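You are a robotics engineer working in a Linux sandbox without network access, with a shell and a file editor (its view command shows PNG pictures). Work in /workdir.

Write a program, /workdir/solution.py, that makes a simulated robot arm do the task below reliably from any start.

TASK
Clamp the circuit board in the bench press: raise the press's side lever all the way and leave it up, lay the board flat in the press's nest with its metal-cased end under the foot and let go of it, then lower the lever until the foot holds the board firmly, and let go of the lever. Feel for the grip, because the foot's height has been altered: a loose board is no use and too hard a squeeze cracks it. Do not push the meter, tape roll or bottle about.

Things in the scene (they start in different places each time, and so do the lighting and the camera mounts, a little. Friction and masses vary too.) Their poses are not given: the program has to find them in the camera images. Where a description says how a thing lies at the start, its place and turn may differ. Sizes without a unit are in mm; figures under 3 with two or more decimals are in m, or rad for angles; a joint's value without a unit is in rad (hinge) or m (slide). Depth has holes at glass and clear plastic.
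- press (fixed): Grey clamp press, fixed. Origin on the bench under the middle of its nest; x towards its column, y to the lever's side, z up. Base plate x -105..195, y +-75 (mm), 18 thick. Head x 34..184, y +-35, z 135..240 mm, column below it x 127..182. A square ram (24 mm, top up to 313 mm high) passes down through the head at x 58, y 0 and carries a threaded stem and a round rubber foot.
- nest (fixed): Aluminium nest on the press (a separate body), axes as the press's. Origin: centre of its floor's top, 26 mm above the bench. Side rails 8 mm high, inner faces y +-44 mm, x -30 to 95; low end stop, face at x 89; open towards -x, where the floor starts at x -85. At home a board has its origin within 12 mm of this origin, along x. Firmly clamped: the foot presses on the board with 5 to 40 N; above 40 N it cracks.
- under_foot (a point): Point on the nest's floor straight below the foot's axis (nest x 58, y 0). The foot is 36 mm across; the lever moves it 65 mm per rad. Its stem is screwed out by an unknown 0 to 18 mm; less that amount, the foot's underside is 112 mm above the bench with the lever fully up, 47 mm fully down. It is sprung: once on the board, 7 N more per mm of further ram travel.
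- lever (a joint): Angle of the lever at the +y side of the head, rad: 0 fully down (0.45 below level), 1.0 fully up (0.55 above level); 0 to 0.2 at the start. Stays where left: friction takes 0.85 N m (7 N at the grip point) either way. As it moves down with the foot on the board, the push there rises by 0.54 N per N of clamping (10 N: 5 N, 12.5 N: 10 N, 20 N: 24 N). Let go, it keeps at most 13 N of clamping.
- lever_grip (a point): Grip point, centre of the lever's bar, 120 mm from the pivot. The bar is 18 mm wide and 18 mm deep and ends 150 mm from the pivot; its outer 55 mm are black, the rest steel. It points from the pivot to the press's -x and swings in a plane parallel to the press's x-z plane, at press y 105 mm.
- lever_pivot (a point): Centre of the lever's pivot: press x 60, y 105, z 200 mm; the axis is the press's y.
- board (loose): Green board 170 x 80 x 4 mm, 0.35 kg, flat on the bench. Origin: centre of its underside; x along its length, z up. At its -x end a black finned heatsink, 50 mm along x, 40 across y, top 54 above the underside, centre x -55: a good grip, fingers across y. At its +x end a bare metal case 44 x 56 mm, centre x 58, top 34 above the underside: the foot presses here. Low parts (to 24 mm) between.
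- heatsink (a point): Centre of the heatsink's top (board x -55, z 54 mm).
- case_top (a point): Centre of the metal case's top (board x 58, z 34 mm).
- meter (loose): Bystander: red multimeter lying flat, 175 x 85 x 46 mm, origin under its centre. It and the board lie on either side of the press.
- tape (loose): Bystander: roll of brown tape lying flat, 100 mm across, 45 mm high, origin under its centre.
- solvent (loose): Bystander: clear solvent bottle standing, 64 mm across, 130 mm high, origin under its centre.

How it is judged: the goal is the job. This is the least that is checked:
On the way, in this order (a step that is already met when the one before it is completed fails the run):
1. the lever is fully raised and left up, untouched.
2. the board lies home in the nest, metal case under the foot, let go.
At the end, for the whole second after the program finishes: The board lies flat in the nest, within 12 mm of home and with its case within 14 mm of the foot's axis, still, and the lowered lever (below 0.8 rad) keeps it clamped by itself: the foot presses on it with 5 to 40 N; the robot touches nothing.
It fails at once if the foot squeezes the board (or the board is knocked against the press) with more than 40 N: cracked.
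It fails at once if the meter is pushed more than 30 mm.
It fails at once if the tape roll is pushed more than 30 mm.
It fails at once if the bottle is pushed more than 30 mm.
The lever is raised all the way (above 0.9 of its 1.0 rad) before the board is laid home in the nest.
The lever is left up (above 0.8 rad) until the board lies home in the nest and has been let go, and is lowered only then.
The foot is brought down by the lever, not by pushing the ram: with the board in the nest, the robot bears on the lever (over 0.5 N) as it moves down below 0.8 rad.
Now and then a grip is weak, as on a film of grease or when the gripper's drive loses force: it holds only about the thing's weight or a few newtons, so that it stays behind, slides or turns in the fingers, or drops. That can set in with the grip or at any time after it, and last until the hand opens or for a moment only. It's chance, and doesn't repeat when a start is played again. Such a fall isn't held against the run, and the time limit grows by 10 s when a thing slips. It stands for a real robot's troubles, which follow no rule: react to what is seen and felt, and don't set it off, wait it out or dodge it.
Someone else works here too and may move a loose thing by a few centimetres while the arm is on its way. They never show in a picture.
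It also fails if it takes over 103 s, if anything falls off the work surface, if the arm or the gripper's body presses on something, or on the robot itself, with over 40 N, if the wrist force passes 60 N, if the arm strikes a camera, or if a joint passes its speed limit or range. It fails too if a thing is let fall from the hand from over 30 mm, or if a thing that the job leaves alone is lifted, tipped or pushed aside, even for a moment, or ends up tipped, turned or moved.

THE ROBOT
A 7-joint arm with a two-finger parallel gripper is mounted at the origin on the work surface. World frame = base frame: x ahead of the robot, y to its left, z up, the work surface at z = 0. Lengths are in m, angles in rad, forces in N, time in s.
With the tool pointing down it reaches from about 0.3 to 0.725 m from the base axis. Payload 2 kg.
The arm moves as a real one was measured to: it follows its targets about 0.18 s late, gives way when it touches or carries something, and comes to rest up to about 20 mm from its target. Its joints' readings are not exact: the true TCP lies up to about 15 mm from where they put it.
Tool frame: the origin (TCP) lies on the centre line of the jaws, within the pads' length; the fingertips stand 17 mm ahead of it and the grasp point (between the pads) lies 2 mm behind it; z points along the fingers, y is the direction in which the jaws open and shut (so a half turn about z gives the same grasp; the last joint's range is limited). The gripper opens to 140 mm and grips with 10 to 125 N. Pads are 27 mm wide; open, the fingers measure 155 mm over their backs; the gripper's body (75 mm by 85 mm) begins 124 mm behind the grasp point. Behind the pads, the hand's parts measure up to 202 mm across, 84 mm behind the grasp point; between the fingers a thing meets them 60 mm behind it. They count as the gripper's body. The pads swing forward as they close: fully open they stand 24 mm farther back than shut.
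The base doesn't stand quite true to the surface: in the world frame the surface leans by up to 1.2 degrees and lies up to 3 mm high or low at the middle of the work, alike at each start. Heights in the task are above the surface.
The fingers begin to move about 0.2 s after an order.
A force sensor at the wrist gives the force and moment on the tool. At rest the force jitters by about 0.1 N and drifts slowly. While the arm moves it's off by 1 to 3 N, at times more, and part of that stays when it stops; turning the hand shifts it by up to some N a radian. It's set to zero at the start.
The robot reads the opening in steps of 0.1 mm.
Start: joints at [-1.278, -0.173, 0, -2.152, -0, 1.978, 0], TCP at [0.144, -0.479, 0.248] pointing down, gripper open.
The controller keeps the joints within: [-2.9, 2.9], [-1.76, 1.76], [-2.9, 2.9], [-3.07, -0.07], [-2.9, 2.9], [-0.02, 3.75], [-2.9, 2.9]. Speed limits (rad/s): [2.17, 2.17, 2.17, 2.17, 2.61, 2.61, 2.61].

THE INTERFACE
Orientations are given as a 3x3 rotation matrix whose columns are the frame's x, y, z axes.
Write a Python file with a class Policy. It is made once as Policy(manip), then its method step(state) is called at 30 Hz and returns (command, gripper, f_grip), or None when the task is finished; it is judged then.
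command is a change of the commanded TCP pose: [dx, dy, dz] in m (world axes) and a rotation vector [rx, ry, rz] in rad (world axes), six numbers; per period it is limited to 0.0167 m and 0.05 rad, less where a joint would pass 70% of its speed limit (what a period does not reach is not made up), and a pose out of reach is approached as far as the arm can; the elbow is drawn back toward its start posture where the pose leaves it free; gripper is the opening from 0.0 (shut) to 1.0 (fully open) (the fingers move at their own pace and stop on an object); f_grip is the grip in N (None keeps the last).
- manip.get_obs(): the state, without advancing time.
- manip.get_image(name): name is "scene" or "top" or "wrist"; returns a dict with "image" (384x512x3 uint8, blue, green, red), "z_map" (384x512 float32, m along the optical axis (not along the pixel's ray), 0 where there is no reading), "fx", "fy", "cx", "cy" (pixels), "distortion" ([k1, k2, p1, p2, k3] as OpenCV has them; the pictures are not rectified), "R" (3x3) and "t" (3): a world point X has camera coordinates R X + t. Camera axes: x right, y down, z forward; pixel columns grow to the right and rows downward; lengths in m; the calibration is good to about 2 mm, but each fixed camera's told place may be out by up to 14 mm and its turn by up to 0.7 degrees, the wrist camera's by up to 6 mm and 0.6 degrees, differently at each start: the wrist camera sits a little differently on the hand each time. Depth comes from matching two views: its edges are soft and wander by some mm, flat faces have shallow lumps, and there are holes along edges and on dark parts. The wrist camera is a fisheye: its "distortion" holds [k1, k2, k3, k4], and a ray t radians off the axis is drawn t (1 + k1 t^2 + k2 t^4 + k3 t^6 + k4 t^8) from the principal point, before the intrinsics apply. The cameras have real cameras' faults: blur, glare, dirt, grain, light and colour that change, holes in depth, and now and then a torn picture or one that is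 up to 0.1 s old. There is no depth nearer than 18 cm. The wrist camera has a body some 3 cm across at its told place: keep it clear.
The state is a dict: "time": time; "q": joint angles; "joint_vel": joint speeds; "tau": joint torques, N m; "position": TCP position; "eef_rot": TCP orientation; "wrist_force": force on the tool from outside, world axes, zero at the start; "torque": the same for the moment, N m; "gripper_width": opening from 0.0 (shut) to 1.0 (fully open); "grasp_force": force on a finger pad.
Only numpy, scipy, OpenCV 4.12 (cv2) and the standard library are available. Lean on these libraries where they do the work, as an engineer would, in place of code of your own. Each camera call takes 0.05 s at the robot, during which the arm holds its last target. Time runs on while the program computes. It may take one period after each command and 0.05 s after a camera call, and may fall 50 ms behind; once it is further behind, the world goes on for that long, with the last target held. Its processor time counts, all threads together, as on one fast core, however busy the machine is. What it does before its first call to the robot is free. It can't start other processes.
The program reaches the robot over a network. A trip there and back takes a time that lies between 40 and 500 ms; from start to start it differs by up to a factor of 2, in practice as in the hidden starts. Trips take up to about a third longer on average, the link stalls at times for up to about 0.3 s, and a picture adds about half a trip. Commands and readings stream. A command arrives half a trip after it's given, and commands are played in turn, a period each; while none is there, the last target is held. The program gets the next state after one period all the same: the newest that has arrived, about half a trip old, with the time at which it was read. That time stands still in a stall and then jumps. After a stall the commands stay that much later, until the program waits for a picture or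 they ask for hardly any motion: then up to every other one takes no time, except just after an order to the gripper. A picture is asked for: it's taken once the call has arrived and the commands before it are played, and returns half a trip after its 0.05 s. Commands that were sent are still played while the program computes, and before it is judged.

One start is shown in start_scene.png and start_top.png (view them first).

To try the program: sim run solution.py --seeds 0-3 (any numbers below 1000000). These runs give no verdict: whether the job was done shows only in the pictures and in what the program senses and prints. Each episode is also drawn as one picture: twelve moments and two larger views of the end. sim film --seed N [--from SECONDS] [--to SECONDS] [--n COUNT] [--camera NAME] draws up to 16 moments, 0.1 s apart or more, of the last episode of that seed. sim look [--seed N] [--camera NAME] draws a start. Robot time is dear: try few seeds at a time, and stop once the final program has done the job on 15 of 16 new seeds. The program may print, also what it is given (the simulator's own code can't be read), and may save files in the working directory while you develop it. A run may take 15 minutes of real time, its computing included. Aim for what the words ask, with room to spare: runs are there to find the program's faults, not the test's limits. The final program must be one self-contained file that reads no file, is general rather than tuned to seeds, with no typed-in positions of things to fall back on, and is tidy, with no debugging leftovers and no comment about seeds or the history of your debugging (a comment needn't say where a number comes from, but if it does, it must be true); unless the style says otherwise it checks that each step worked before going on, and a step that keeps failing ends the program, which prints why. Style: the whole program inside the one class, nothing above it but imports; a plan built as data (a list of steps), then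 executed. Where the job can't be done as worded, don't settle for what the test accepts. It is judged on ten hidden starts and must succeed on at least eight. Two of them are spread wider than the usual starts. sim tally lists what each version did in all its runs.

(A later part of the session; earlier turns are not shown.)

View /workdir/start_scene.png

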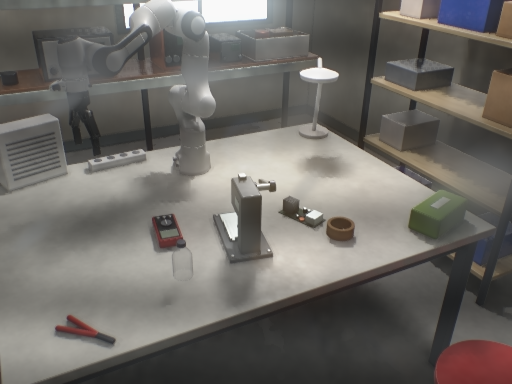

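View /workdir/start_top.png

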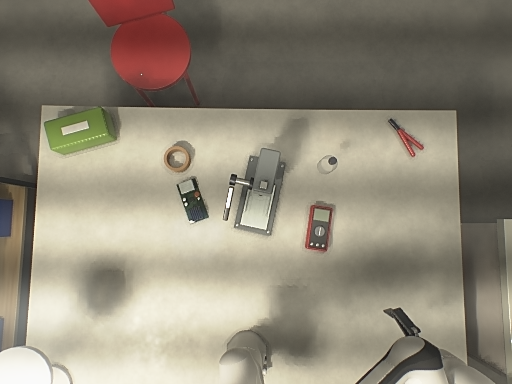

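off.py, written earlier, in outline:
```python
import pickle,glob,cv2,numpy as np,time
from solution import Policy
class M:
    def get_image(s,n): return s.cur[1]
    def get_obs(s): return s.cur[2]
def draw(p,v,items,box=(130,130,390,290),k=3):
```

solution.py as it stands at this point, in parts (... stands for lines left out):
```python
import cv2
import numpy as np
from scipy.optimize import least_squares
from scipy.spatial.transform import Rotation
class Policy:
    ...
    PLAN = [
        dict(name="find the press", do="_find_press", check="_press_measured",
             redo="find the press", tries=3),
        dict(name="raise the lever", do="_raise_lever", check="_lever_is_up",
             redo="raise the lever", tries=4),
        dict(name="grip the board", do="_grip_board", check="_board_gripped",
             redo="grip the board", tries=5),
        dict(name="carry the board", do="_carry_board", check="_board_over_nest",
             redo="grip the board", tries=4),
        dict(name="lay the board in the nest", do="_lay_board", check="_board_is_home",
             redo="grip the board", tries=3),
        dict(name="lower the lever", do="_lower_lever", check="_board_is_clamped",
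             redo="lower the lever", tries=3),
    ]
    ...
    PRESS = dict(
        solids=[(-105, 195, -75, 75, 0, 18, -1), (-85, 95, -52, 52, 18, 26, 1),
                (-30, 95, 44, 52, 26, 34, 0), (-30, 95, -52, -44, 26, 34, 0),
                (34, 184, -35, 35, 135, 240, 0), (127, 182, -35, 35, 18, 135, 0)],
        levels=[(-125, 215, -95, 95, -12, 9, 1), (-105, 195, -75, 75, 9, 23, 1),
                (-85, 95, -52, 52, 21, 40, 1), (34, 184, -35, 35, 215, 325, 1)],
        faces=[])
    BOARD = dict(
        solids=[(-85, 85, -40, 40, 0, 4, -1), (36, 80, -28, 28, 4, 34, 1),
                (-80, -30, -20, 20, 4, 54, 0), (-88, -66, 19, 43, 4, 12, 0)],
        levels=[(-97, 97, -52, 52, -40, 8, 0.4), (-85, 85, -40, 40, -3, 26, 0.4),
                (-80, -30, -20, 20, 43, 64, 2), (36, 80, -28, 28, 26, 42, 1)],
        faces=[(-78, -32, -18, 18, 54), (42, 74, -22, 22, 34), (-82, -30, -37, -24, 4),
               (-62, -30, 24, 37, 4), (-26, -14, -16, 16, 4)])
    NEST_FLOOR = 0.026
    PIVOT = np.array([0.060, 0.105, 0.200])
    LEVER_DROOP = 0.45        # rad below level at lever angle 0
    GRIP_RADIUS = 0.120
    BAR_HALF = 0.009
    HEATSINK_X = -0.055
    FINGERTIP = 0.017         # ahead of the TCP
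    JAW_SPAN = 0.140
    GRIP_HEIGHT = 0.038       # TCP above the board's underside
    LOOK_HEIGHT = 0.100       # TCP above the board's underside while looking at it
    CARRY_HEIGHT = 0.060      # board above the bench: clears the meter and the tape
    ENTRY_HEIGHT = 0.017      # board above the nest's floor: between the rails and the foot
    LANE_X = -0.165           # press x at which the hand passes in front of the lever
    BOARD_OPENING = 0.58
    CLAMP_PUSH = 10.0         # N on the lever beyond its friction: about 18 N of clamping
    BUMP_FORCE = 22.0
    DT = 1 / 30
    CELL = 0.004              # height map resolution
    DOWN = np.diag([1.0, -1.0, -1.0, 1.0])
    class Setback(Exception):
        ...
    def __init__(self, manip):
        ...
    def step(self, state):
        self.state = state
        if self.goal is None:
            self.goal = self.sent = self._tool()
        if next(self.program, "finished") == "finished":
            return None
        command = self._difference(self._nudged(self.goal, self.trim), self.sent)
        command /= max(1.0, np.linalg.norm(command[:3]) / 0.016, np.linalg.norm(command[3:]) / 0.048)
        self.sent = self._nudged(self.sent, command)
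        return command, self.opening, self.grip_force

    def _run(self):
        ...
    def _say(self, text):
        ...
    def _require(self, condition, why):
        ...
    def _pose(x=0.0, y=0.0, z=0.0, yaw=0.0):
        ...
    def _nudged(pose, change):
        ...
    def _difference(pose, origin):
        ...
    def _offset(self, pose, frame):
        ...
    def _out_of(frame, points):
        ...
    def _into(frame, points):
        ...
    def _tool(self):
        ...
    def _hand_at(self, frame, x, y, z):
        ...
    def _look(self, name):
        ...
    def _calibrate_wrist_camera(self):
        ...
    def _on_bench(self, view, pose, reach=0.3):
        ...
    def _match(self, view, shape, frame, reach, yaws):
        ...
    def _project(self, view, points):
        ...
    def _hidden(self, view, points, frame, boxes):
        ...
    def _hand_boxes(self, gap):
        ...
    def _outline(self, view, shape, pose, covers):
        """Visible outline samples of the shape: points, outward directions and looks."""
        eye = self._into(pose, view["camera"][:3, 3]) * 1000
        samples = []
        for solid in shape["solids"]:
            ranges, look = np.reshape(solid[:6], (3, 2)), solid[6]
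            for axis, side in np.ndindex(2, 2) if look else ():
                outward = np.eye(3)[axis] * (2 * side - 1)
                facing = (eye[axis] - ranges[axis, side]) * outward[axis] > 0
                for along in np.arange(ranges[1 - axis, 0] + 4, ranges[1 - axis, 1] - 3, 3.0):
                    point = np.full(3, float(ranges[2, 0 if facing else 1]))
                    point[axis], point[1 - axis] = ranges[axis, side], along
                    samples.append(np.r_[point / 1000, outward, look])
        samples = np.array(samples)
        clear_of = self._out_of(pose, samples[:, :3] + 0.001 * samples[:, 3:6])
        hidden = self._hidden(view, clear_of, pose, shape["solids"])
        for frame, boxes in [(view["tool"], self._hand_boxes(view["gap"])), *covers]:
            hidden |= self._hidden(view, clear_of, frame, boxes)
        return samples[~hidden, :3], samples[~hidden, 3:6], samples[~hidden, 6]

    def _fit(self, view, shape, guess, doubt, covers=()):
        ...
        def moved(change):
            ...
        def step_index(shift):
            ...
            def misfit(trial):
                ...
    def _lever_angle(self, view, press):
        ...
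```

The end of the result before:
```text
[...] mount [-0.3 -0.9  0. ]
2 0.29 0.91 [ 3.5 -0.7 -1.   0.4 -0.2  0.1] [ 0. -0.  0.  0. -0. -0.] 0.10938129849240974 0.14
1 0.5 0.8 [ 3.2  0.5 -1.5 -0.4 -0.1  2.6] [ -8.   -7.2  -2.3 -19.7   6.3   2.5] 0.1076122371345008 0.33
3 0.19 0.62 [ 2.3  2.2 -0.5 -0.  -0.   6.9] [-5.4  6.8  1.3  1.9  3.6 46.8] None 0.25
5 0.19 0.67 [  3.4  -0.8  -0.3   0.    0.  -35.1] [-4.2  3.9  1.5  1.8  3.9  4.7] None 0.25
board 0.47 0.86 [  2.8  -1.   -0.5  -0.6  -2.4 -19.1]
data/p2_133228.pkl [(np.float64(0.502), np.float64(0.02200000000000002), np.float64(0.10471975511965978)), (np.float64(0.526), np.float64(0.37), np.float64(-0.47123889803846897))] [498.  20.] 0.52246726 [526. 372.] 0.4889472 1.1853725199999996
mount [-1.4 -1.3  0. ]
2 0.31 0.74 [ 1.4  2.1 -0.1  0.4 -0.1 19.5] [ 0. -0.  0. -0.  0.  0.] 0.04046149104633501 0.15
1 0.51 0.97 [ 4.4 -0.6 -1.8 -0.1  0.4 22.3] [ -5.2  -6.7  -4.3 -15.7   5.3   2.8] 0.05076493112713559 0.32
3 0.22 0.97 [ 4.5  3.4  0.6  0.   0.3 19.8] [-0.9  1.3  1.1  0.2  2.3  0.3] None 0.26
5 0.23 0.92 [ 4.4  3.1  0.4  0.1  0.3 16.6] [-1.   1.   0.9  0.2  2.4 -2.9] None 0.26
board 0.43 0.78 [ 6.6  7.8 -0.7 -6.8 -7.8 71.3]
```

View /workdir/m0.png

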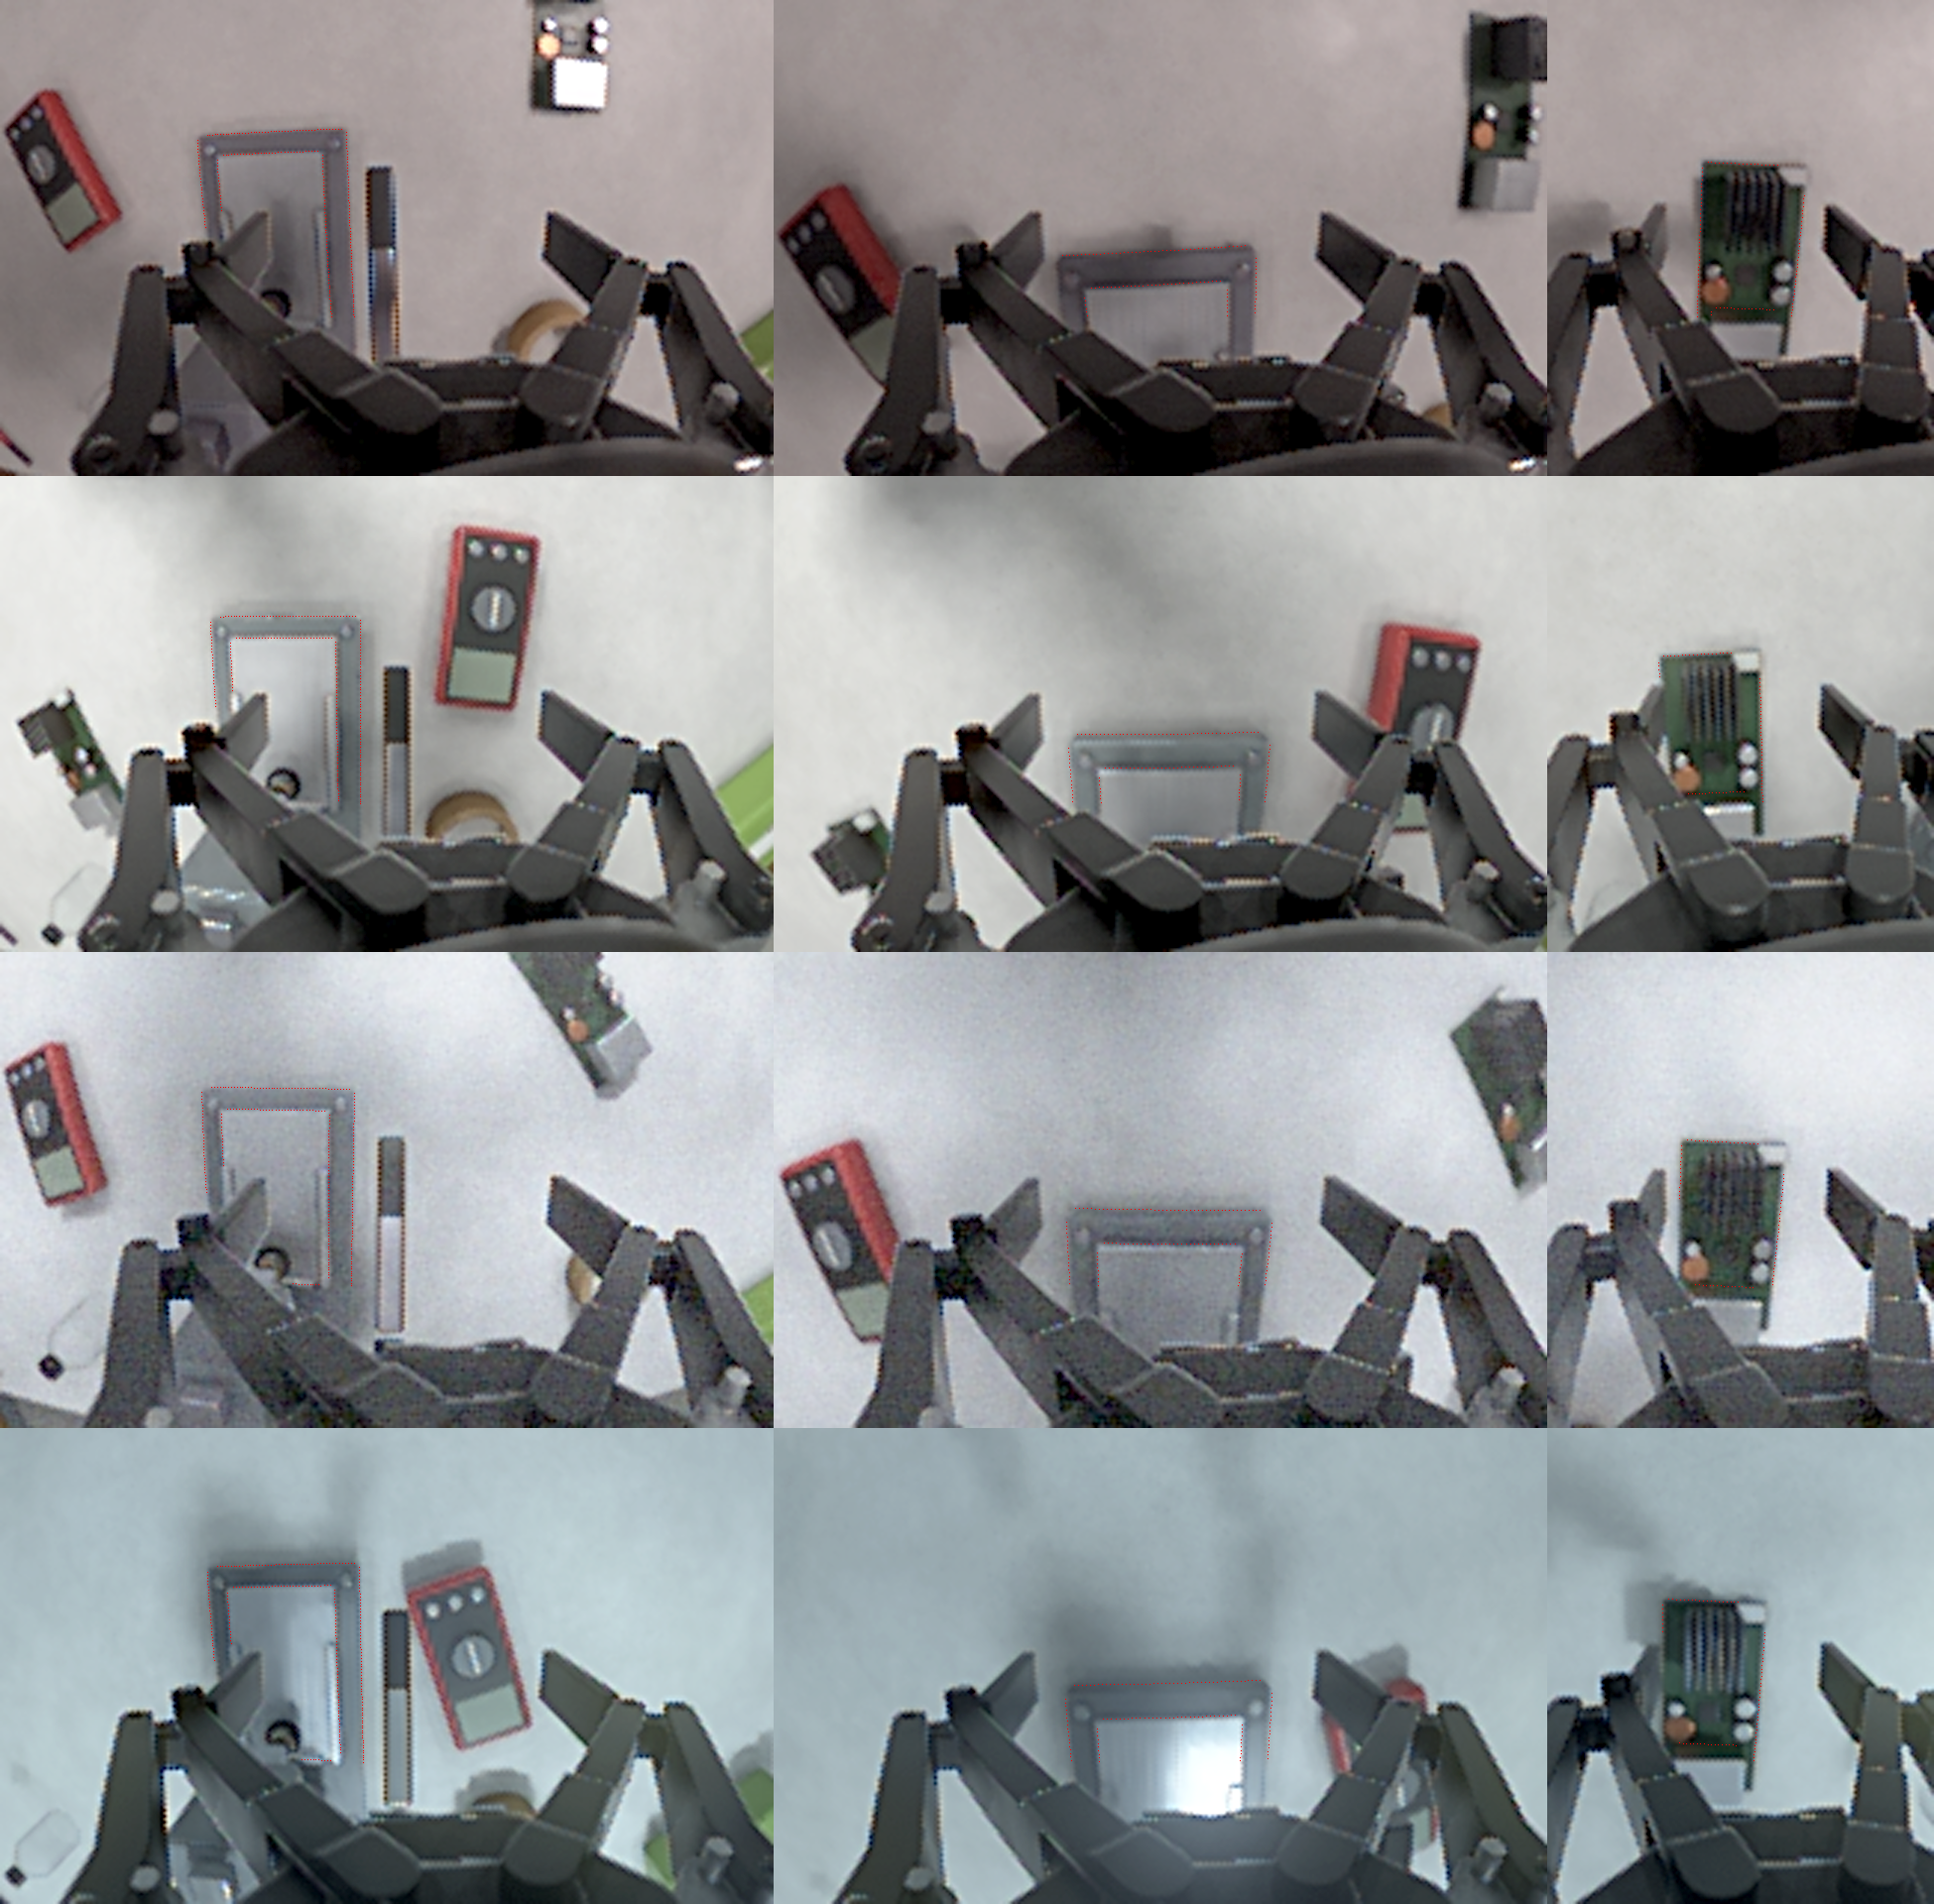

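```bash
cd /workdir; cat > z.py <<'E'
from off import *
out=[];o2=[]
for f in sorted(glob.glob('data/p2*')):
    log,ims,res=pickle.load(open(f,'rb')); m=M(); p=Policy(m)
    def look(i): m.cur=ims[i]; p.state=ims[i][2]; return p._look(ims[i][0])
    v=look(6); bo=p._pose(res[1][0],res[1][1],0,res[1][2]); b=p._on_bench(v,bo)
    g,s=p._match(v,p.BOARD,b,(.06,.06),np.arange(-.4,.41,.04)); T,q=p._fit(v,p.BOARD,g,(.004,.004,.001,.002,.002,.06))
    print(p._into(T,v['camera'][:3,3])*1e3)
    I=draw(p,v,[(p.BOARD,T,(),(0,0,255))],(235,170,285,260),8)
    for z,c in((.034,(255,0,0)),(.004,(0,255,255))):
        for u in p._project(v,p._out_of(T,np.array([[.036,y,z] for y in np.linspace(-.028,.028,9)]))): cv2.circle(I,tuple(np.round((u-[235,170]+.5)*8-.5).astype(int)),2,c,-1)
    out.append(I)
    z=v['z_map'].ravel(); P=p._into(b,p._out_of(v['camera'],p.rays['wrist']*z[:,None]))[:,2]
    C=cv2.applyColorMap(np.clip(P/.01*127+127,0,255).astype(np.uint8).reshape(384,512),cv2.COLORMAP_TURBO); C[v['z_map']==0]=0; o2.append(C[:300,50:450])
cv2.imwrite('m0.png',np.vstack([np.hstack(out),np.hstack(o2)]))
E
python3 z.py
```

View /workdir/m0.png

```text
[-131.9  -24.2  325.6]
[-142.7    3.9  334.6]
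[-146.2  -18.2  320.7]
[-138.4   -8.6  326.2]
[-146.   -29.1  317.2]
```

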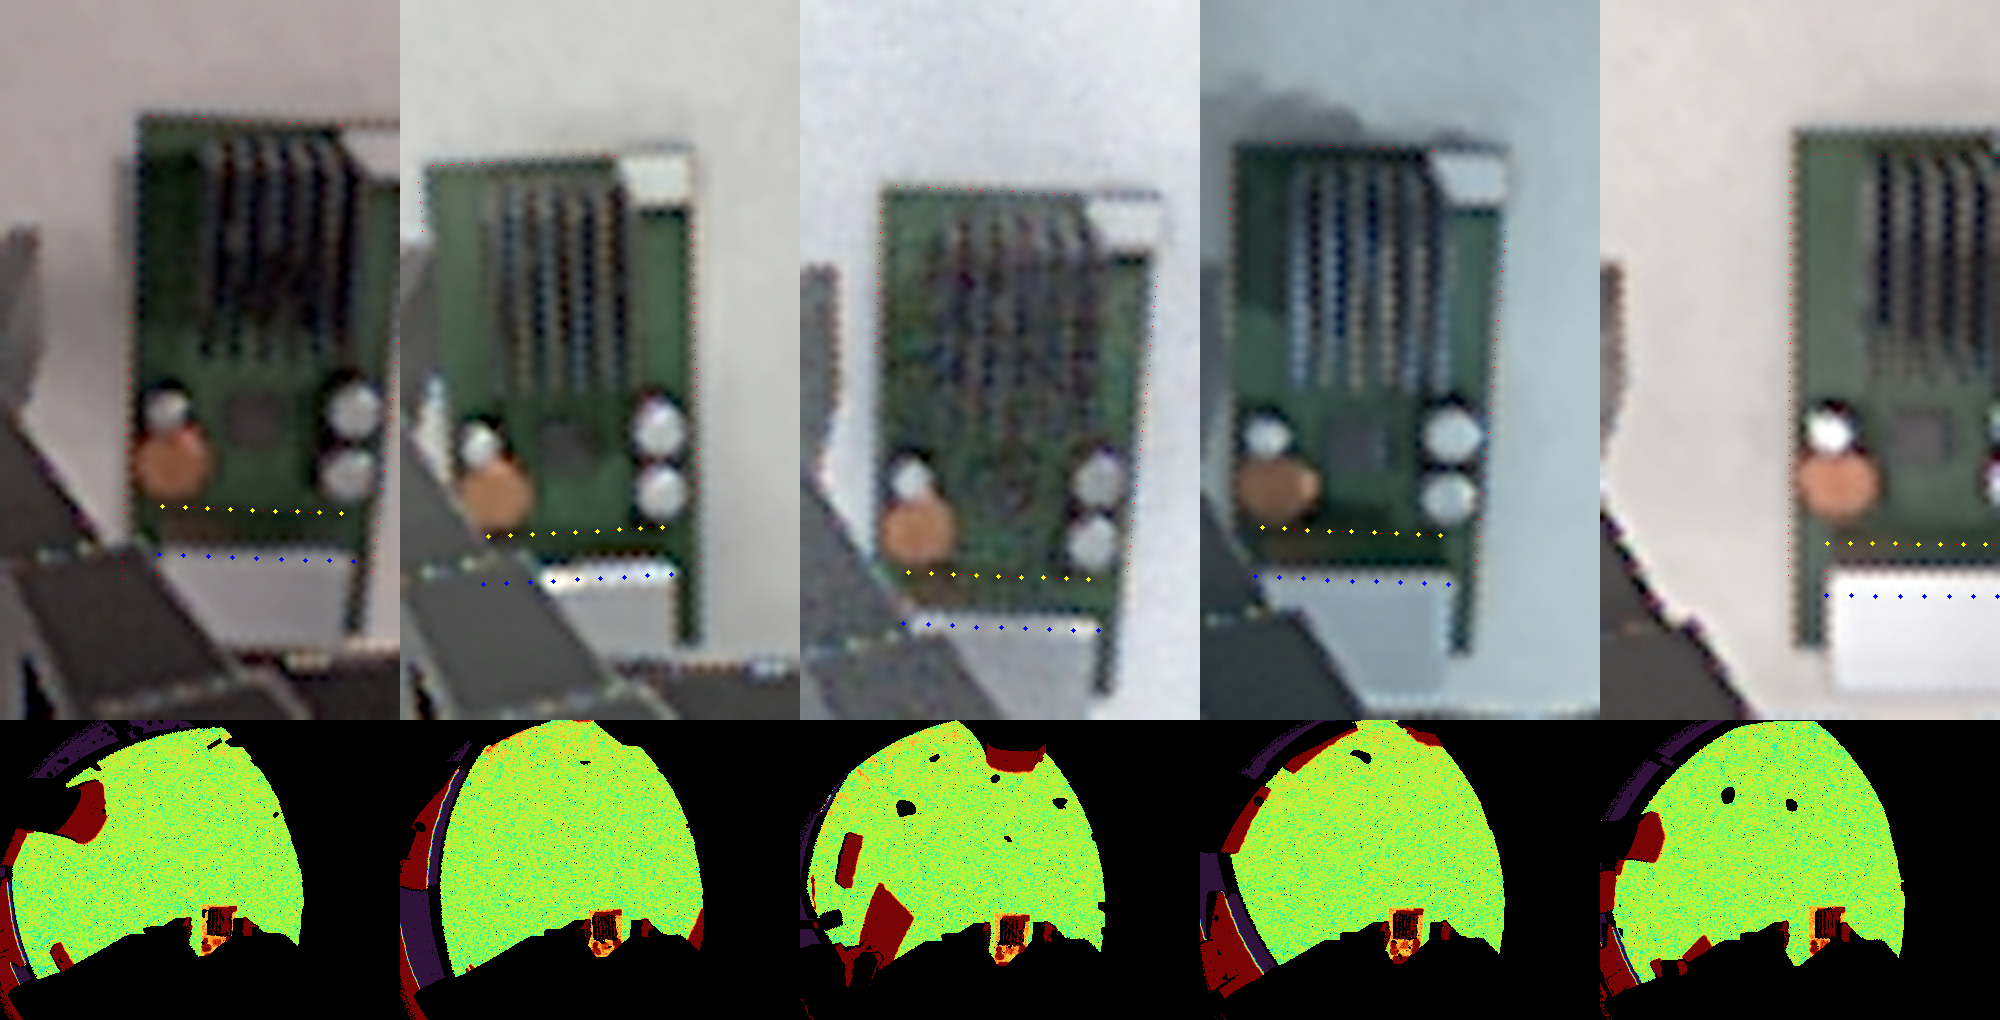

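```bash
cd /workdir; cat > steps.txt <<'E'
    # ------------------------------------------------------------------ the press and its lever

    def _find_press(self):
        view = self._look("top")
        bench = self._on_bench(view, self._pose(x=0.55), reach=0.45)
        rough_press, share = self._match(view, self.PRESS, bench, (0.2, 0.3), np.arange(-0.9, 0.91, 0.1))
        self._require(share > 0.25, "the top camera does not show it")
        self._calibrate_wrist_camera()

        # With the hand turned aside, the wrist camera sees the whole press.
        self.press = rough_press
        yield from self._move(self._hand_at(rough_press @ self._pose(-0.09, -0.16, yaw=-1.1), 0, 0, 0.24))
        yield from self._wait(0.5)
        self.press = self._measure_press(search=0.05, heading_doubt=0.02)
        self.top_correction = self.press @ np.linalg.inv(rough_press)
        self.board = self._spot_board(view)

    def _press_measured(self):
        self._require(self.press[2, 2] > 0.99, "it does not seem to stand level")
        return f"it stands at {np.round(self.press[:2, 3], 3)}"

    def _measure_press(self, search, heading_doubt, covers=(), view=None):
        """The press as the wrist camera sees it from here."""
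        for _ in range(3):
            view = view or self._look("wrist")
            guess = self._on_bench(view, self.press)
            if search:
                guess, _ = self._match(view, self.PRESS, guess, (search, search), np.arange(-0.16, 0.17, 0.02))
            press, share = self._fit(view, self.PRESS, guess, (0.005, 0.005, 0.0003, 0.001, 0.001, heading_doubt), covers)
            if share > 0.5:
                return press
            view = None
        raise self.Setback("the wrist camera cannot make out the press")

    def _bar_point(self, angle):
        """The lever's grip point in the press frame; past the upper stop it goes on straight."""
        slope = min(angle, 1.0) - self.LEVER_DROOP
        outward = np.array([-np.cos(slope), 0, np.sin(slope)])
        upward = np.array([np.sin(slope), 0, np.cos(slope)])
        return self.PIVOT + self.GRIP_RADIUS * (outward + max(angle - 1.0, 0) * upward)

    def _lever_load(self, tare):
        """The lever's upward push on the hand, as a force at the grip point."""
        force, torque = self._wrench().reshape(2, 3) - tare.reshape(2, 3)
        arm = self.state["position"] - self._out_of(self.lever_frame, self.PIVOT)
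        return (torque + np.cross(arm, force)) @ self.lever_frame[:3, 1] / self.GRIP_RADIUS

    def _inspect_lever(self, angle):
        """Looks down on the lever, which is at most at this angle, and measures it."""
        self.opening = 1.0
        yield from self._move(self._hand_at(self.press, *self._bar_point(angle) + [0, 0, 0.055]))
        yield from self._wait(0.4)
        yield from self._jaws(1.0)
        for _ in range(3):
            view = self._look("wrist")
            self.lever_frame = self._measure_press(search=0, heading_doubt=0.006, view=view)
            self.lever = self._lever_angle(view, self.lever_frame)
            if self.lever is not None:
                return
        raise self.Setback("the wrist camera cannot make out the lever")

    def _raise_lever(self):
        if self.lever is None:
            yield from self._inspect_lever(0.2)

        def holding(angle):
            return self._hand_at(self.lever_frame, *self._bar_point(angle) - [0, 0, 0.008])

        angle = self.lever
        self.opening = 0.45
        yield from self._move(holding(angle) @ self._pose(z=-0.05))
        yield from self._move(holding(angle), speed=0.12)
        yield from self._settle(0.004, 0.03)
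        tare = self._wrench()
        yield from self._jaws(0.0, force=25.0)

        # Follow the lever's arc until its upper stop is felt.
        def gripped():
            return abs(self._gap() - 2 * self.BAR_HALF) < 0.008

        while angle < 1.3 and gripped() and self._lever_load(tare) > -20 and self._force(tare) < 32:
            angle += self.fresh * self.DT * np.interp(angle - self.lever, [0, 0.08], [0.3, 1]) * np.interp(angle, [0.8, 1.0], [0.6, 0.18])
            self.goal = holding(angle)
            yield
        self.goal = self._tool()
        self.trim[:] = 0
        yield from self._wait(0.2)
        yield from self._jaws(0.45)
        yield from self._inspect_lever(1.0)

    def _lever_is_up(self):
        self._require(self.lever > 0.94, f"it stayed at {self.lever:.2f} rad")
        return f"it is at {self.lever:.2f} rad"

    def _lower_lever(self):
        """Presses the lever down with the shut fingertips until the foot is felt to bear."""
        def touching(angle):
            slope = min(angle, 1.0) - self.LEVER_DROOP
            rise = self.FINGERTIP + self.BAR_HALF / np.cos(slope) + 0.0135 * abs(np.tan(slope))
            return self._hand_at(self.lever_frame, *self._bar_point(angle) + [0, 0, rise])

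        angle = self.lever + 0.1
        yield from self._travel(touching(angle) @ self._pose(z=-0.012), opening=0.0)
        yield from self._settle(0.003, 0.03)
        yield from self._jaws(0.0, force=40.0)
        tare = self._wrench()
        yield from self._move(touching(angle))

        heights = np.linspace(-0.3, 1.2, 31)
        tips = [self._into(self.lever_frame, touching(a)[:3, 3])[2] for a in heights]
        free, loads = [], []
        while True:
            reached = np.interp(self._into(self.lever_frame, self.state["position"])[2], tips, heights)
            loads.append(self._lever_load(tare))
            if 0.55 < reached < 0.8:
                free.append(loads[-1])
            friction = np.clip(np.median(free), 5.0, 9.5) if free else 7.0
            wanted = friction + self.CLAMP_PUSH - np.median(loads[-3:])
            if wanted <= 0 or reached < 0.05 or angle < -0.3 or self._force(tare) > 30:
                break
            rate = min(np.interp(reached, [0.55, 0.72], [0.12, 0.4]), np.interp(wanted, [1, 7, 9], [0.03, 0.12, 0.4]))
            angle -= self.fresh * rate * self.DT
            self.goal = touching(angle)
            yield
        yield from self._wait(0.3)
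        self.clamping = (self._lever_load(tare) - friction) / 0.54
        yield from self._move(touching(reached) @ self._pose(z=-0.025), speed=0.08, limit=45)
        yield from self._inspect_lever(reached + 0.1)

    def _board_is_clamped(self):
        self._require(0.1 < self.lever < 0.56, f"it stopped at {self.lever:.2f} rad, where the foot is not on the case")
        self._require(self.clamping > 10, f"the foot was felt to press with only {self.clamping:.0f} N")
        return f"pressed to {self.clamping:.0f} N and let go at {self.lever:.2f} rad"

    # ------------------------------------------------------------------ the board

    def _spot_board(self, view):
        """The board's rough pose from the top camera, or None."""
        bench = self._on_bench(view, self._pose(x=0.5), reach=0.45)
        board, share = self._match(view, self.BOARD, bench, (0.26, 0.54), np.arange(-1.5, 1.51, 0.15))
        return self.top_correction @ board if share > 0.25 else None

    def _measure_board(self, reach, turn):
        """Finds the board, lying on the bench or on the press, near where it was last known."""
        for _ in range(3):
            view = self._look("wrist")
            bench = self._on_bench(view, self.board)
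            x, y, _ = self._into(self.press, self.board[:3, 3])
            on_press = x > -0.2 - reach and abs(y) < 0.12 + reach
            matches = [self._match(view, self.BOARD, bench @ self._pose(z=support), (reach, reach),
                                   np.arange(-turn, turn + 0.01, 0.05))
                       for support in ([0, 0.014, self.NEST_FLOOR] if on_press else [0])]
            guess, confirmed = max(matches, key=lambda match: match[1])
            tilt = 0.04 if self._offset(guess, bench)[2] > 0.005 else 0.003
            board, share = self._fit(view, self.BOARD, guess, (0.004, 0.005, 0.1 * tilt + 0.001, tilt, tilt, 0.05))
            if confirmed > 0.12 and share > 0.45:
                return board
        self.board = None
        raise self.Setback("the board is not where it was")

    def _grip_board(self):
        if self.board is None:
            yield from self._travel(self._hand_at(self.press, self.LANE_X, -0.2, 0.25))
            yield from self._wait(0.4)
            self.board = self._spot_board(self._look("top"))
            self._require(self.board is not None, "the top camera does not show it")

        def over_heatsink(height):
            level = self._on_level(self.board)
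            return self._hand_at(level, self.HEATSINK_X, 0, height)

        self.opening = self.BOARD_OPENING
        yield from self._travel(over_heatsink(self.LOOK_HEIGHT))
        for _ in range(3):
            yield from self._wait(0.4)
            self.board = self._measure_board(reach=0.08, turn=0.5)
            miss = self._offset(over_heatsink(self.LOOK_HEIGHT), self._tool())
            yield from self._move(over_heatsink(self.LOOK_HEIGHT - 0.02))
            if np.linalg.norm(miss[:2]) < 0.02 and abs(miss[5]) < 0.15:
                break
        yield from self._settle(0.005, 0.03)
        yield from self._move(over_heatsink(self.GRIP_HEIGHT), speed=0.07, limit=9.0)
        yield from self._settle(0.003, 0.012)

        # The board may have been moved in the meantime.
        self.board = self._measure_board(reach=0.04, turn=0.25)
        miss = self._offset(over_heatsink(self.GRIP_HEIGHT), self._tool())
        self._require(np.linalg.norm(miss[:2]) < 0.009 and abs(miss[5]) < 0.12, "it has moved")
        yield from self._jaws(0.0, force=80.0)
        self.set_down_at = self.goal
        self.held = np.linalg.inv(self.goal) @ self._on_level(self.board)
        self.held = self.DOWN @ self._pose(self._offset(self.held, self.DOWN)[0], 0, -self.GRIP_HEIGHT)
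        yield from self._move(self.goal @ self._pose(z=-self.CARRY_HEIGHT), speed=0.15)
        yield from self._wait(0.4)

    def _on_level(self, pose):
        """The pose with its tilt taken out if that is no more than noise."""
        return pose

    def _board_gripped(self):
        self._measure_held()
        return f"the jaws are {1000 * self._gap():.0f} mm apart"

    def _measure_held(self):
        """Checks that the board still sits level in the jaws and updates where it sits."""
        self._require(abs(self._gap() - 0.04) < 0.005, "the heatsink is not in the jaws")
        for _ in range(2):
            view = self._look("wrist")
            guess = view["tool"] @ self.held
            board, share = self._fit(view, self.BOARD, guess, (0.003, 0.0015, 0.003, 0.005, 0.02, 0.004))
            if share > 0.45:
                return view, board
        raise self.Setback("it has slipped in the jaws")

    def _carrying(self, x, y, z):
        """Tool pose that puts the held board square with the press, its origin at this point."""
        return self.press @ self._pose(x, y, z) @ np.linalg.inv(self.held)

    def _carry_board(self):
        entry = self.NEST_FLOOR + self.ENTRY_HEIGHT
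        yield from self._travel(self._carrying(self.LANE_X - self.HEATSINK_X, 0, self.CARRY_HEIGHT))
        yield from self._move(self._carrying(-0.085, 0, entry))
        yield from self._settle(0.004, 0.02)
        view, board = self._measure_held()
        self.press = self._measure_press(0, 0.003, [(board, self.BOARD["solids"])], view)
        yield from self._move(self._carrying(-0.002, 0, entry), speed=0.12, limit=12.0)
        yield from self._settle(0.002, 0.006)

    def _board_over_nest(self):
        view, board = self._measure_held()
        self.press = self._measure_press(0, 0.003, [(board, self.BOARD["solids"])], view)
        miss = self._offset(board, self.press)
        self.held = self.held @ self._pose(*self._offset(board, view["tool"] @ self.held)[:2])
        self._require(np.linalg.norm(miss[:2]) < 0.02, "it is not over the nest")
        return f"it hangs {1000 * miss[2] - 1000 * self.NEST_FLOOR:.0f} mm over the nest"

    def _lay_board(self):
        yield from self._move(self._carrying(-0.002, 0, self.NEST_FLOOR + self.ENTRY_HEIGHT - 0.004))
        yield from self._settle(0.001, 0.004, timeout=2.5)
        yield from self._feel_down(0.03, 7.0)
        self._measure_held()
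        self.board = self._tool() @ self.held
        self.held = None
        yield from self._jaws(self.BOARD_OPENING)
        yield from self._move(self._hand_at(self.press, self.HEATSINK_X, 0, self.NEST_FLOOR + 0.085))
        yield from self._wait(0.4)

    def _board_is_home(self):
        self.board = self._measure_board(reach=0.03, turn=0.15)
        self.press = self._measure_press(0, 0.003, [(self.board, self.BOARD["solids"])])
        x, y, z, roll, pitch, yaw = self._offset(self.board, self.press @ self._pose(z=self.NEST_FLOOR))
        where = f"{1000 * x:.0f} mm along, {1000 * y:.0f} mm across, {1000 * z:.0f} mm up"
        self._require(abs(x) < 0.009 and abs(y) < 0.006 and z < 0.003 and abs(roll) < 0.04, f"it lies {where}")
        return f"it lies {where}"

    def _put_down(self):
        """After a setback: sets a held board down gently and lifts the open hand clear."""
        if self.held is not None:
            self.board = self._tool() @ self.held
            if self._gap() > 0.03:
                yield from self._feel_down(0.12, 10.0)
            self.held = None
            yield from self._jaws(self.BOARD_OPENING)
        if self.board is not None and self.press is not None:
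            height = self._into(self.press, self.state["position"])[2]
            rise = self._into(self.press, self.board[:3, 3])[2] + self.LOOK_HEIGHT - height
            if rise > 0:
                yield from self._move(self._tool() @ self._pose(z=-rise), limit=np.inf)

    # ------------------------------------------------------------------ moving and feeling

    def _gap(self):
        return self.state["gripper_width"] * self.JAW_SPAN

    def _wrench(self):
        return np.r_[self.state["wrist_force"], self.state["torque"]]

    def _force(self, tare):
        return np.linalg.norm((self._wrench() - tare)[:3])

    def _wait(self, seconds):
        for _ in range(round(seconds / self.DT)):
            yield

    def _jaws(self, opening, force=None):
        """Opens or shuts the jaws and waits until they are there or have stopped on something."""
        self.opening, self.grip_force = opening, force or self.grip_force
        start = changed = self.state["time"]
        width = self.state["gripper_width"]
        while abs(self.state["gripper_width"] - opening) > 0.03:
            yield
            if abs(self.state["gripper_width"] - width) > 0.004:
                width, changed = self.state["gripper_width"], self.state["time"]
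            if self.state["time"] > max(start + 1.0, changed + 0.25):
                return

    def _move(self, target, speed=0.35, limit=BUMP_FORCE):
        """A smooth straight move at this top speed, given up if the hand meets something."""
        start, tare = self.goal, self._wrench()
        change = self._difference(target, start)
        length, turn = np.linalg.norm(change[:3]), np.linalg.norm(change[3:])
        duration = max(1.5 * length / speed, 1.5 * turn / 1.1, 2.2 * np.sqrt(length), 0.15)
        for u in np.linspace(0, 1, int(duration / self.DT) + 2)[1:]:
            self.goal = self._nudged(start, u * u * (3 - 2 * u) * change)
            if length > 0.1:
                self.trim *= 0.9
            yield
            if self._force(tare) > limit:
                self.goal = self._tool()
                self.trim[:] = 0
                raise self.Setback("the hand met something on its way")
            self._require(self.held is None or self._gap() > 0.03, "the board has left the jaws")

    def _travel(self, target, opening=None):
        """Goes to the target, by the lane in front of the press unless it is close by."""
        here, there = (self._offset(pose, self.press)[:3] for pose in (self.goal, target))
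        if np.linalg.norm(there - here) > 0.08:
            if here[0] > self.LANE_X + 0.005:
                yield from self._move(self._nudged(self.goal, np.r_[self.press[:3, 0] * (self.LANE_X - here[0]), 0, 0, 0]))
            self.opening = self.opening if opening is None else opening
            if there[0] > self.LANE_X + 0.005:
                yield from self._move(self._nudged(target, np.r_[self.press[:3, 0] * (self.LANE_X - there[0]), 0, 0, 0]))
        yield from self._move(target)

    def _settle(self, distance, turn, timeout=1.5):
        """Trims the command until the arm reads as being this close to its goal."""
        yield from self._wait(0.3)
        for _ in range(round(timeout / self.DT)):
            error = self._difference(self.goal, self._tool())
            if np.linalg.norm(error[:3]) < distance and np.linalg.norm(error[3:]) < turn:
                return
            self.trim += self.fresh * 1.8 * self.DT * error
            yield

    def _feel_down(self, depth, force):
        """Lowers the hand slowly until it bears with this force."""
        tare = self._wrench()
        for _ in range(round(depth / 0.02 / self.DT)):
            if (self._wrench() - tare)[2] > force:
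                return
            self.goal = self._nudged(self.goal, np.r_[-self.press[:3, 2] * 0.02 * self.DT * self.fresh, 0, 0, 0])
            yield
E
python3 - <<'E'
s=open('solution.py').read()
s=s.replace("    #STEPS\n",open('steps.txt').read())
s=s.replace("""        self.state = state
        if self.goal is None:""","""        self.fresh = self.state is None or state["time"] > self.state["time"]
        self.state = state
        if self.goal is None:""")
s=s.replace("float(ranges[2, 0 if facing else 1])","float(ranges[2, 0 if facing and look < 0 else 1])")
open('solution.py','w').write(s)
E
cat > devtail.py <<'E'

import pickle as _pk, time as _tm, sys as _sys
_Base=Policy
class Policy(_Base):
    def __init__(s,m):
        super().__init__(m); s.log=[]; s.fits=[]; s.msgs=[]; s.tops=[]; s.fn=f'data/d_{int(_tm.time()*1000)%100000000}.pkl'; print(s.fn)
        np.set_printoptions(precision=1,suppress=True,linewidth=150)
    def dump(s): _pk.dump((s.log,s.fits,s.msgs,s.tops),open(s.fn,'wb'))
    def step(s,st):
        try: r=super().step(st)
        except Exception: s.dump(); raise
        g=s.program; names=[]
        while g is not None and g.gi_frame is not None: names.append(g.gi_code.co_name); g=g.gi_yieldfrom
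        s.log.append(dict(st,goal=s.goal,sent=s.sent,op=s.opening,where=names[1:],lf=getattr(s,'lever_frame',None),press=s.press))
        if r is None or st['time']>101.5 and not getattr(s,'late',0): s.late=1; s.dump()
        return r
    def _say(s,t): s.msgs.append((s.state['time'],t)); super()._say(t)
    def _look(s,n):
        v=super()._look(n)
        if n!='wrist': s.tops.append({k:x for k,x in v.items() if k!='points'})
        return v
    def _match(s,view,shape,*a,**k):
        r=super()._match(view,shape,*a,**k); s.lastm=r[1]
        if 'tool' not in view: print('   top match',round(float(r[1]),2))
        return r
    def _fit(s,view,shape,guess,doubt,covers=()):
        T,q=super()._fit(view,shape,guess,doubt,covers); n='PRESS' if shape is s.PRESS else 'BOARD'
        s.fits.append((s.state['time'],n,{k:x for k,x in view.items() if k!='points'},guess,doubt,covers,T,q))
        if VERBOSE: print(f"   {s.state['time']:.1f} {n} {_sys._getframe(1).f_code.co_name} q={q:.2f} m={getattr(s,'lastm',0):.2f}",s._offset(T,guess)*1e3)
        return T,q
E
cat > dev.sh <<'E'
#!/bin/bash
(cat solution.py; echo "VERBOSE=${V:-1}"; cat devtail.py; [ -n "$2" ] && cat $2) > dev.py; sim run dev.py --seeds $1
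E
chmod +x dev.sh; ./dev.sh 4-5
```

```text
seed 4: ran (67.18 s, 2.83 s of it while the program computed)
  peaks (forces smoothed over 0.04 s; joint_speed as a share of its limit): {'wrist_N': 14.77, 'joint_speed': 0.47}
  printed:
    data/d_13719966.pkl
       top match 0.55
       3.9 PRESS _measure_press q=0.85 m=0.47 [ 2.3  0.7  0.3 -0.2  0.5 -1.2]
       top match 0.6
    [  3.9 s] find the press: it stands at [0.6 0.1]
       6.4 PRESS _measure_press q=0.86 m=0.60 [ 9.   4.7 -0.1  0.2 -0.5  0.4]
       14.2 PRESS _measure_press q=0.88 m=0.60 [ 9.4  3.3  0.   0.2 -0.1 -3.7]
    [ 14.2 s] raise the lever: it is at 0.97 rad
       18.7 BOARD _measure_board q=0.94 m=0.41 [ 0.9  3.5 -0.8 -1.1  1.2 69.4]
       22.9 BOARD _measure_board q=0.97 m=0.38 [  3.6   0.3  -0.6  -1.    0.6 -14.1]
       25.2 BOARD _measure_held q=0.97 m=0.38 [-1.   0.7  1.8  0.2  1.1 -0.5]
    [ 25.2 s] grip the board: the jaws are 38 mm apart
       29.3 BOARD _measure_held q=0.97 m=0.38 [-0.8  0.7  1.7 -1.9 -1.1 -0.8]
       29.3 PRESS _measure_press q=0.00 m=0.38 [ 0.  0.  0.  0. -0. -0.]
       29.5 PRESS _measure_press q=0.00 m=0.38 [ 0.  0. -0. -0. -0. -0.]
       29.8 PRESS _measure_press q=0.00 m=0.38 [ 0.  0.  0.  0.  0. -0.]
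    [ 29.8 s] could not carry the board: the wrist camera cannot make out the press
       33.5 BOARD _measure_board q=0.95 m=0.41 [ -1.5  -1.1  -0.5 -31.5  -7.3  -4.8]
       38.5 BOARD _measure_board q=0.89 m=0.31 [  3.6  -2.    0.   -3.4 -10.6  -9.7]
       40.8 BOARD _measure_held q=0.97 m=0.31 [-2.5  2.5  0.3  2.6 -3.1 -0.8]
    [ 40.8 s] grip the board: the jaws are 38 mm apart
       42.7 BOARD _measure_held q=0.97 m=0.31 [-2.5  2.5 -0.1  2.  -0.7 -0.6]
       42.7 PRESS _measure_press q=0.00 m=0.31 [ 0.  0.  0.  0.  0. -0.]
       43.0 PRESS _measure_press q=0.00 m=0.31 [ 0. -0.  0. -0. -0. -0.]
       43.2 PRESS _measure_press q=0.00 m=0.31 [-0. -0. -0. -0. -0.  0.]
    [ 43.2 s] could not carry the board: the wrist camera cannot make out the press
       46.8 BOARD _measure_board q=0.55 m=0.11 [  -1.8   13.     4.4    6.  -198.1  153.6]
       48.2 BOARD _measure_board q=0.52 m=0.09 [   6.9   -2.     1.5  -11.7 -119.6   12.4]
       51.7 BOARD _measure_board q=0.18 m=0.01 [  10.9    0.3    7.7   34.6 -219.7  -41. ]
       52.0 BOARD _measure_board q=0.54 m=0.01 [   8.2   -2.9    7.2  -20.9 -217.8   10.3]
    [ 54.1 s] could not grip the board: the heatsink is not in the jaws
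       60.0 BOARD _measure_board q=0.19 m=0.14 [  -3.    -8.7    1.9 -137.4 -132.5   21.3]
       60.4 BOARD _measure_board q=0.26 m=0.14 [  -3.5   -2.9    3.  -180.9 -157.9    3.2]
       60.8 BOARD _measure_board q=0.23 m=0.14 [  -3.8   -2.3    3.4 -158.8 -164.1   26.4]
    [ 60.8 s] could not grip the board: the board is not where it was
       top match 0.18
    [ 63.3 s] could not grip the board: the top camera does not show it
       top match 0.16
    [ 64.4 s] could not grip the board: the top camera does not show it
       top match 0.11
    [ 65.5 s] could not grip the board: the top camera does not show it
    [ 65.5 s] giving up: 'grip the board' failed 5 times
seed 5: ran (43.13 s, 2.26 s of it while the program computed)
  peaks (forces smoothed over 0.04 s; joint_speed as a share of its limit): {'wrist_N': 14.5, 'joint_speed': 0.31}
  printed:
    data/d_13719964.pkl
       top match 0.57
       3.3 PRESS _measure_press q=0.86 m=0.49 [ 0.9 -1.8 -0.8 -0.4  0.6 -1.3]
       top match 0.55
    [  3.3 s] find the press: it stands at [ 0.6 -0. ]
       5.8 PRESS _measure_press q=0.98 m=0.55 [ 5.   5.8 -0.1 -0.1 -0.1 -8.3]
       11.1 PRESS _measure_press q=0.95 m=0.55 [ 6.4  4.1  0.  -0.4 -0.  -9. ]
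    [ 11.1 s] could not raise the lever: it stayed at 0.25 rad
       18.9 PRESS _measure_press q=0.95 m=0.55 [ 5.8  4.2 -0.1 -0.3  0.  -7.5]
    [ 18.9 s] raise the lever: it is at 0.96 rad
       21.8 BOARD _measure_board q=0.97 m=0.41 [  3.9   8.9  -1.2  -3.9  -0.2 134. ]
       25.8 BOARD _measure_board q=0.88 m=0.35 [ 2.3 -0.4 -0.4 -0.4 -0.7 13.3]
       28.0 BOARD _measure_held q=0.97 m=0.35 [-0.5  1.   0.3 -0.9 -0.4 -0.6]
    [ 28.0 s] grip the board: the jaws are 38 mm apart
       31.2 BOARD _measure_held q=0.97 m=0.35 [-0.4  1.1  0.6 -0.  -7.8 -0.5]
       31.2 PRESS _measure_press q=0.00 m=0.35 [ 0.  0.  0. -0. -0. -0.]
       31.4 PRESS _measure_press q=0.00 m=0.35 [ 0. -0. -0. -0. -0.  0.]
       31.6 PRESS _measure_press q=0.00 m=0.35 [ 0.  0.  0.  0. -0. -0.]
    [ 31.6 s] could not carry the board: the wrist camera cannot make out the press
       35.4 BOARD _measure_board q=0.32 m=0.06 [ 1.   4.6  2.8 -1.4 -0.  41.2]
       35.8 BOARD _measure_board q=0.32 m=0.06 [ 0.7  4.   3.7 -0.5 -1.1 50.5]
       36.1 BOARD _measure_board q=0.29 m=0.06 [ 0.8  4.   3.1 -0.4 -0.1 36.2]
    [ 36.1 s] could not grip the board: the board is not where it was
       top match 0.21
    [ 38.5 s] could not grip the board: the top camera does not show it
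       top match 0.23
    [ 39.5 s] could not grip the board: the top camera does not show it
       top match 0.19
    [ 40.5 s] could not grip the board: the top camera does not show it
       top match 0.24
    [ 41.5 s] could not grip the board: the top camera does not show it
    [ 41.5 s] giving up: 'grip the board' failed 5 times
seed 4 drawn, picture: /workdir/pics/film_9_4.png
seed 5 drawn, picture: /workdir/pics/film_9_5.png
2 run
```

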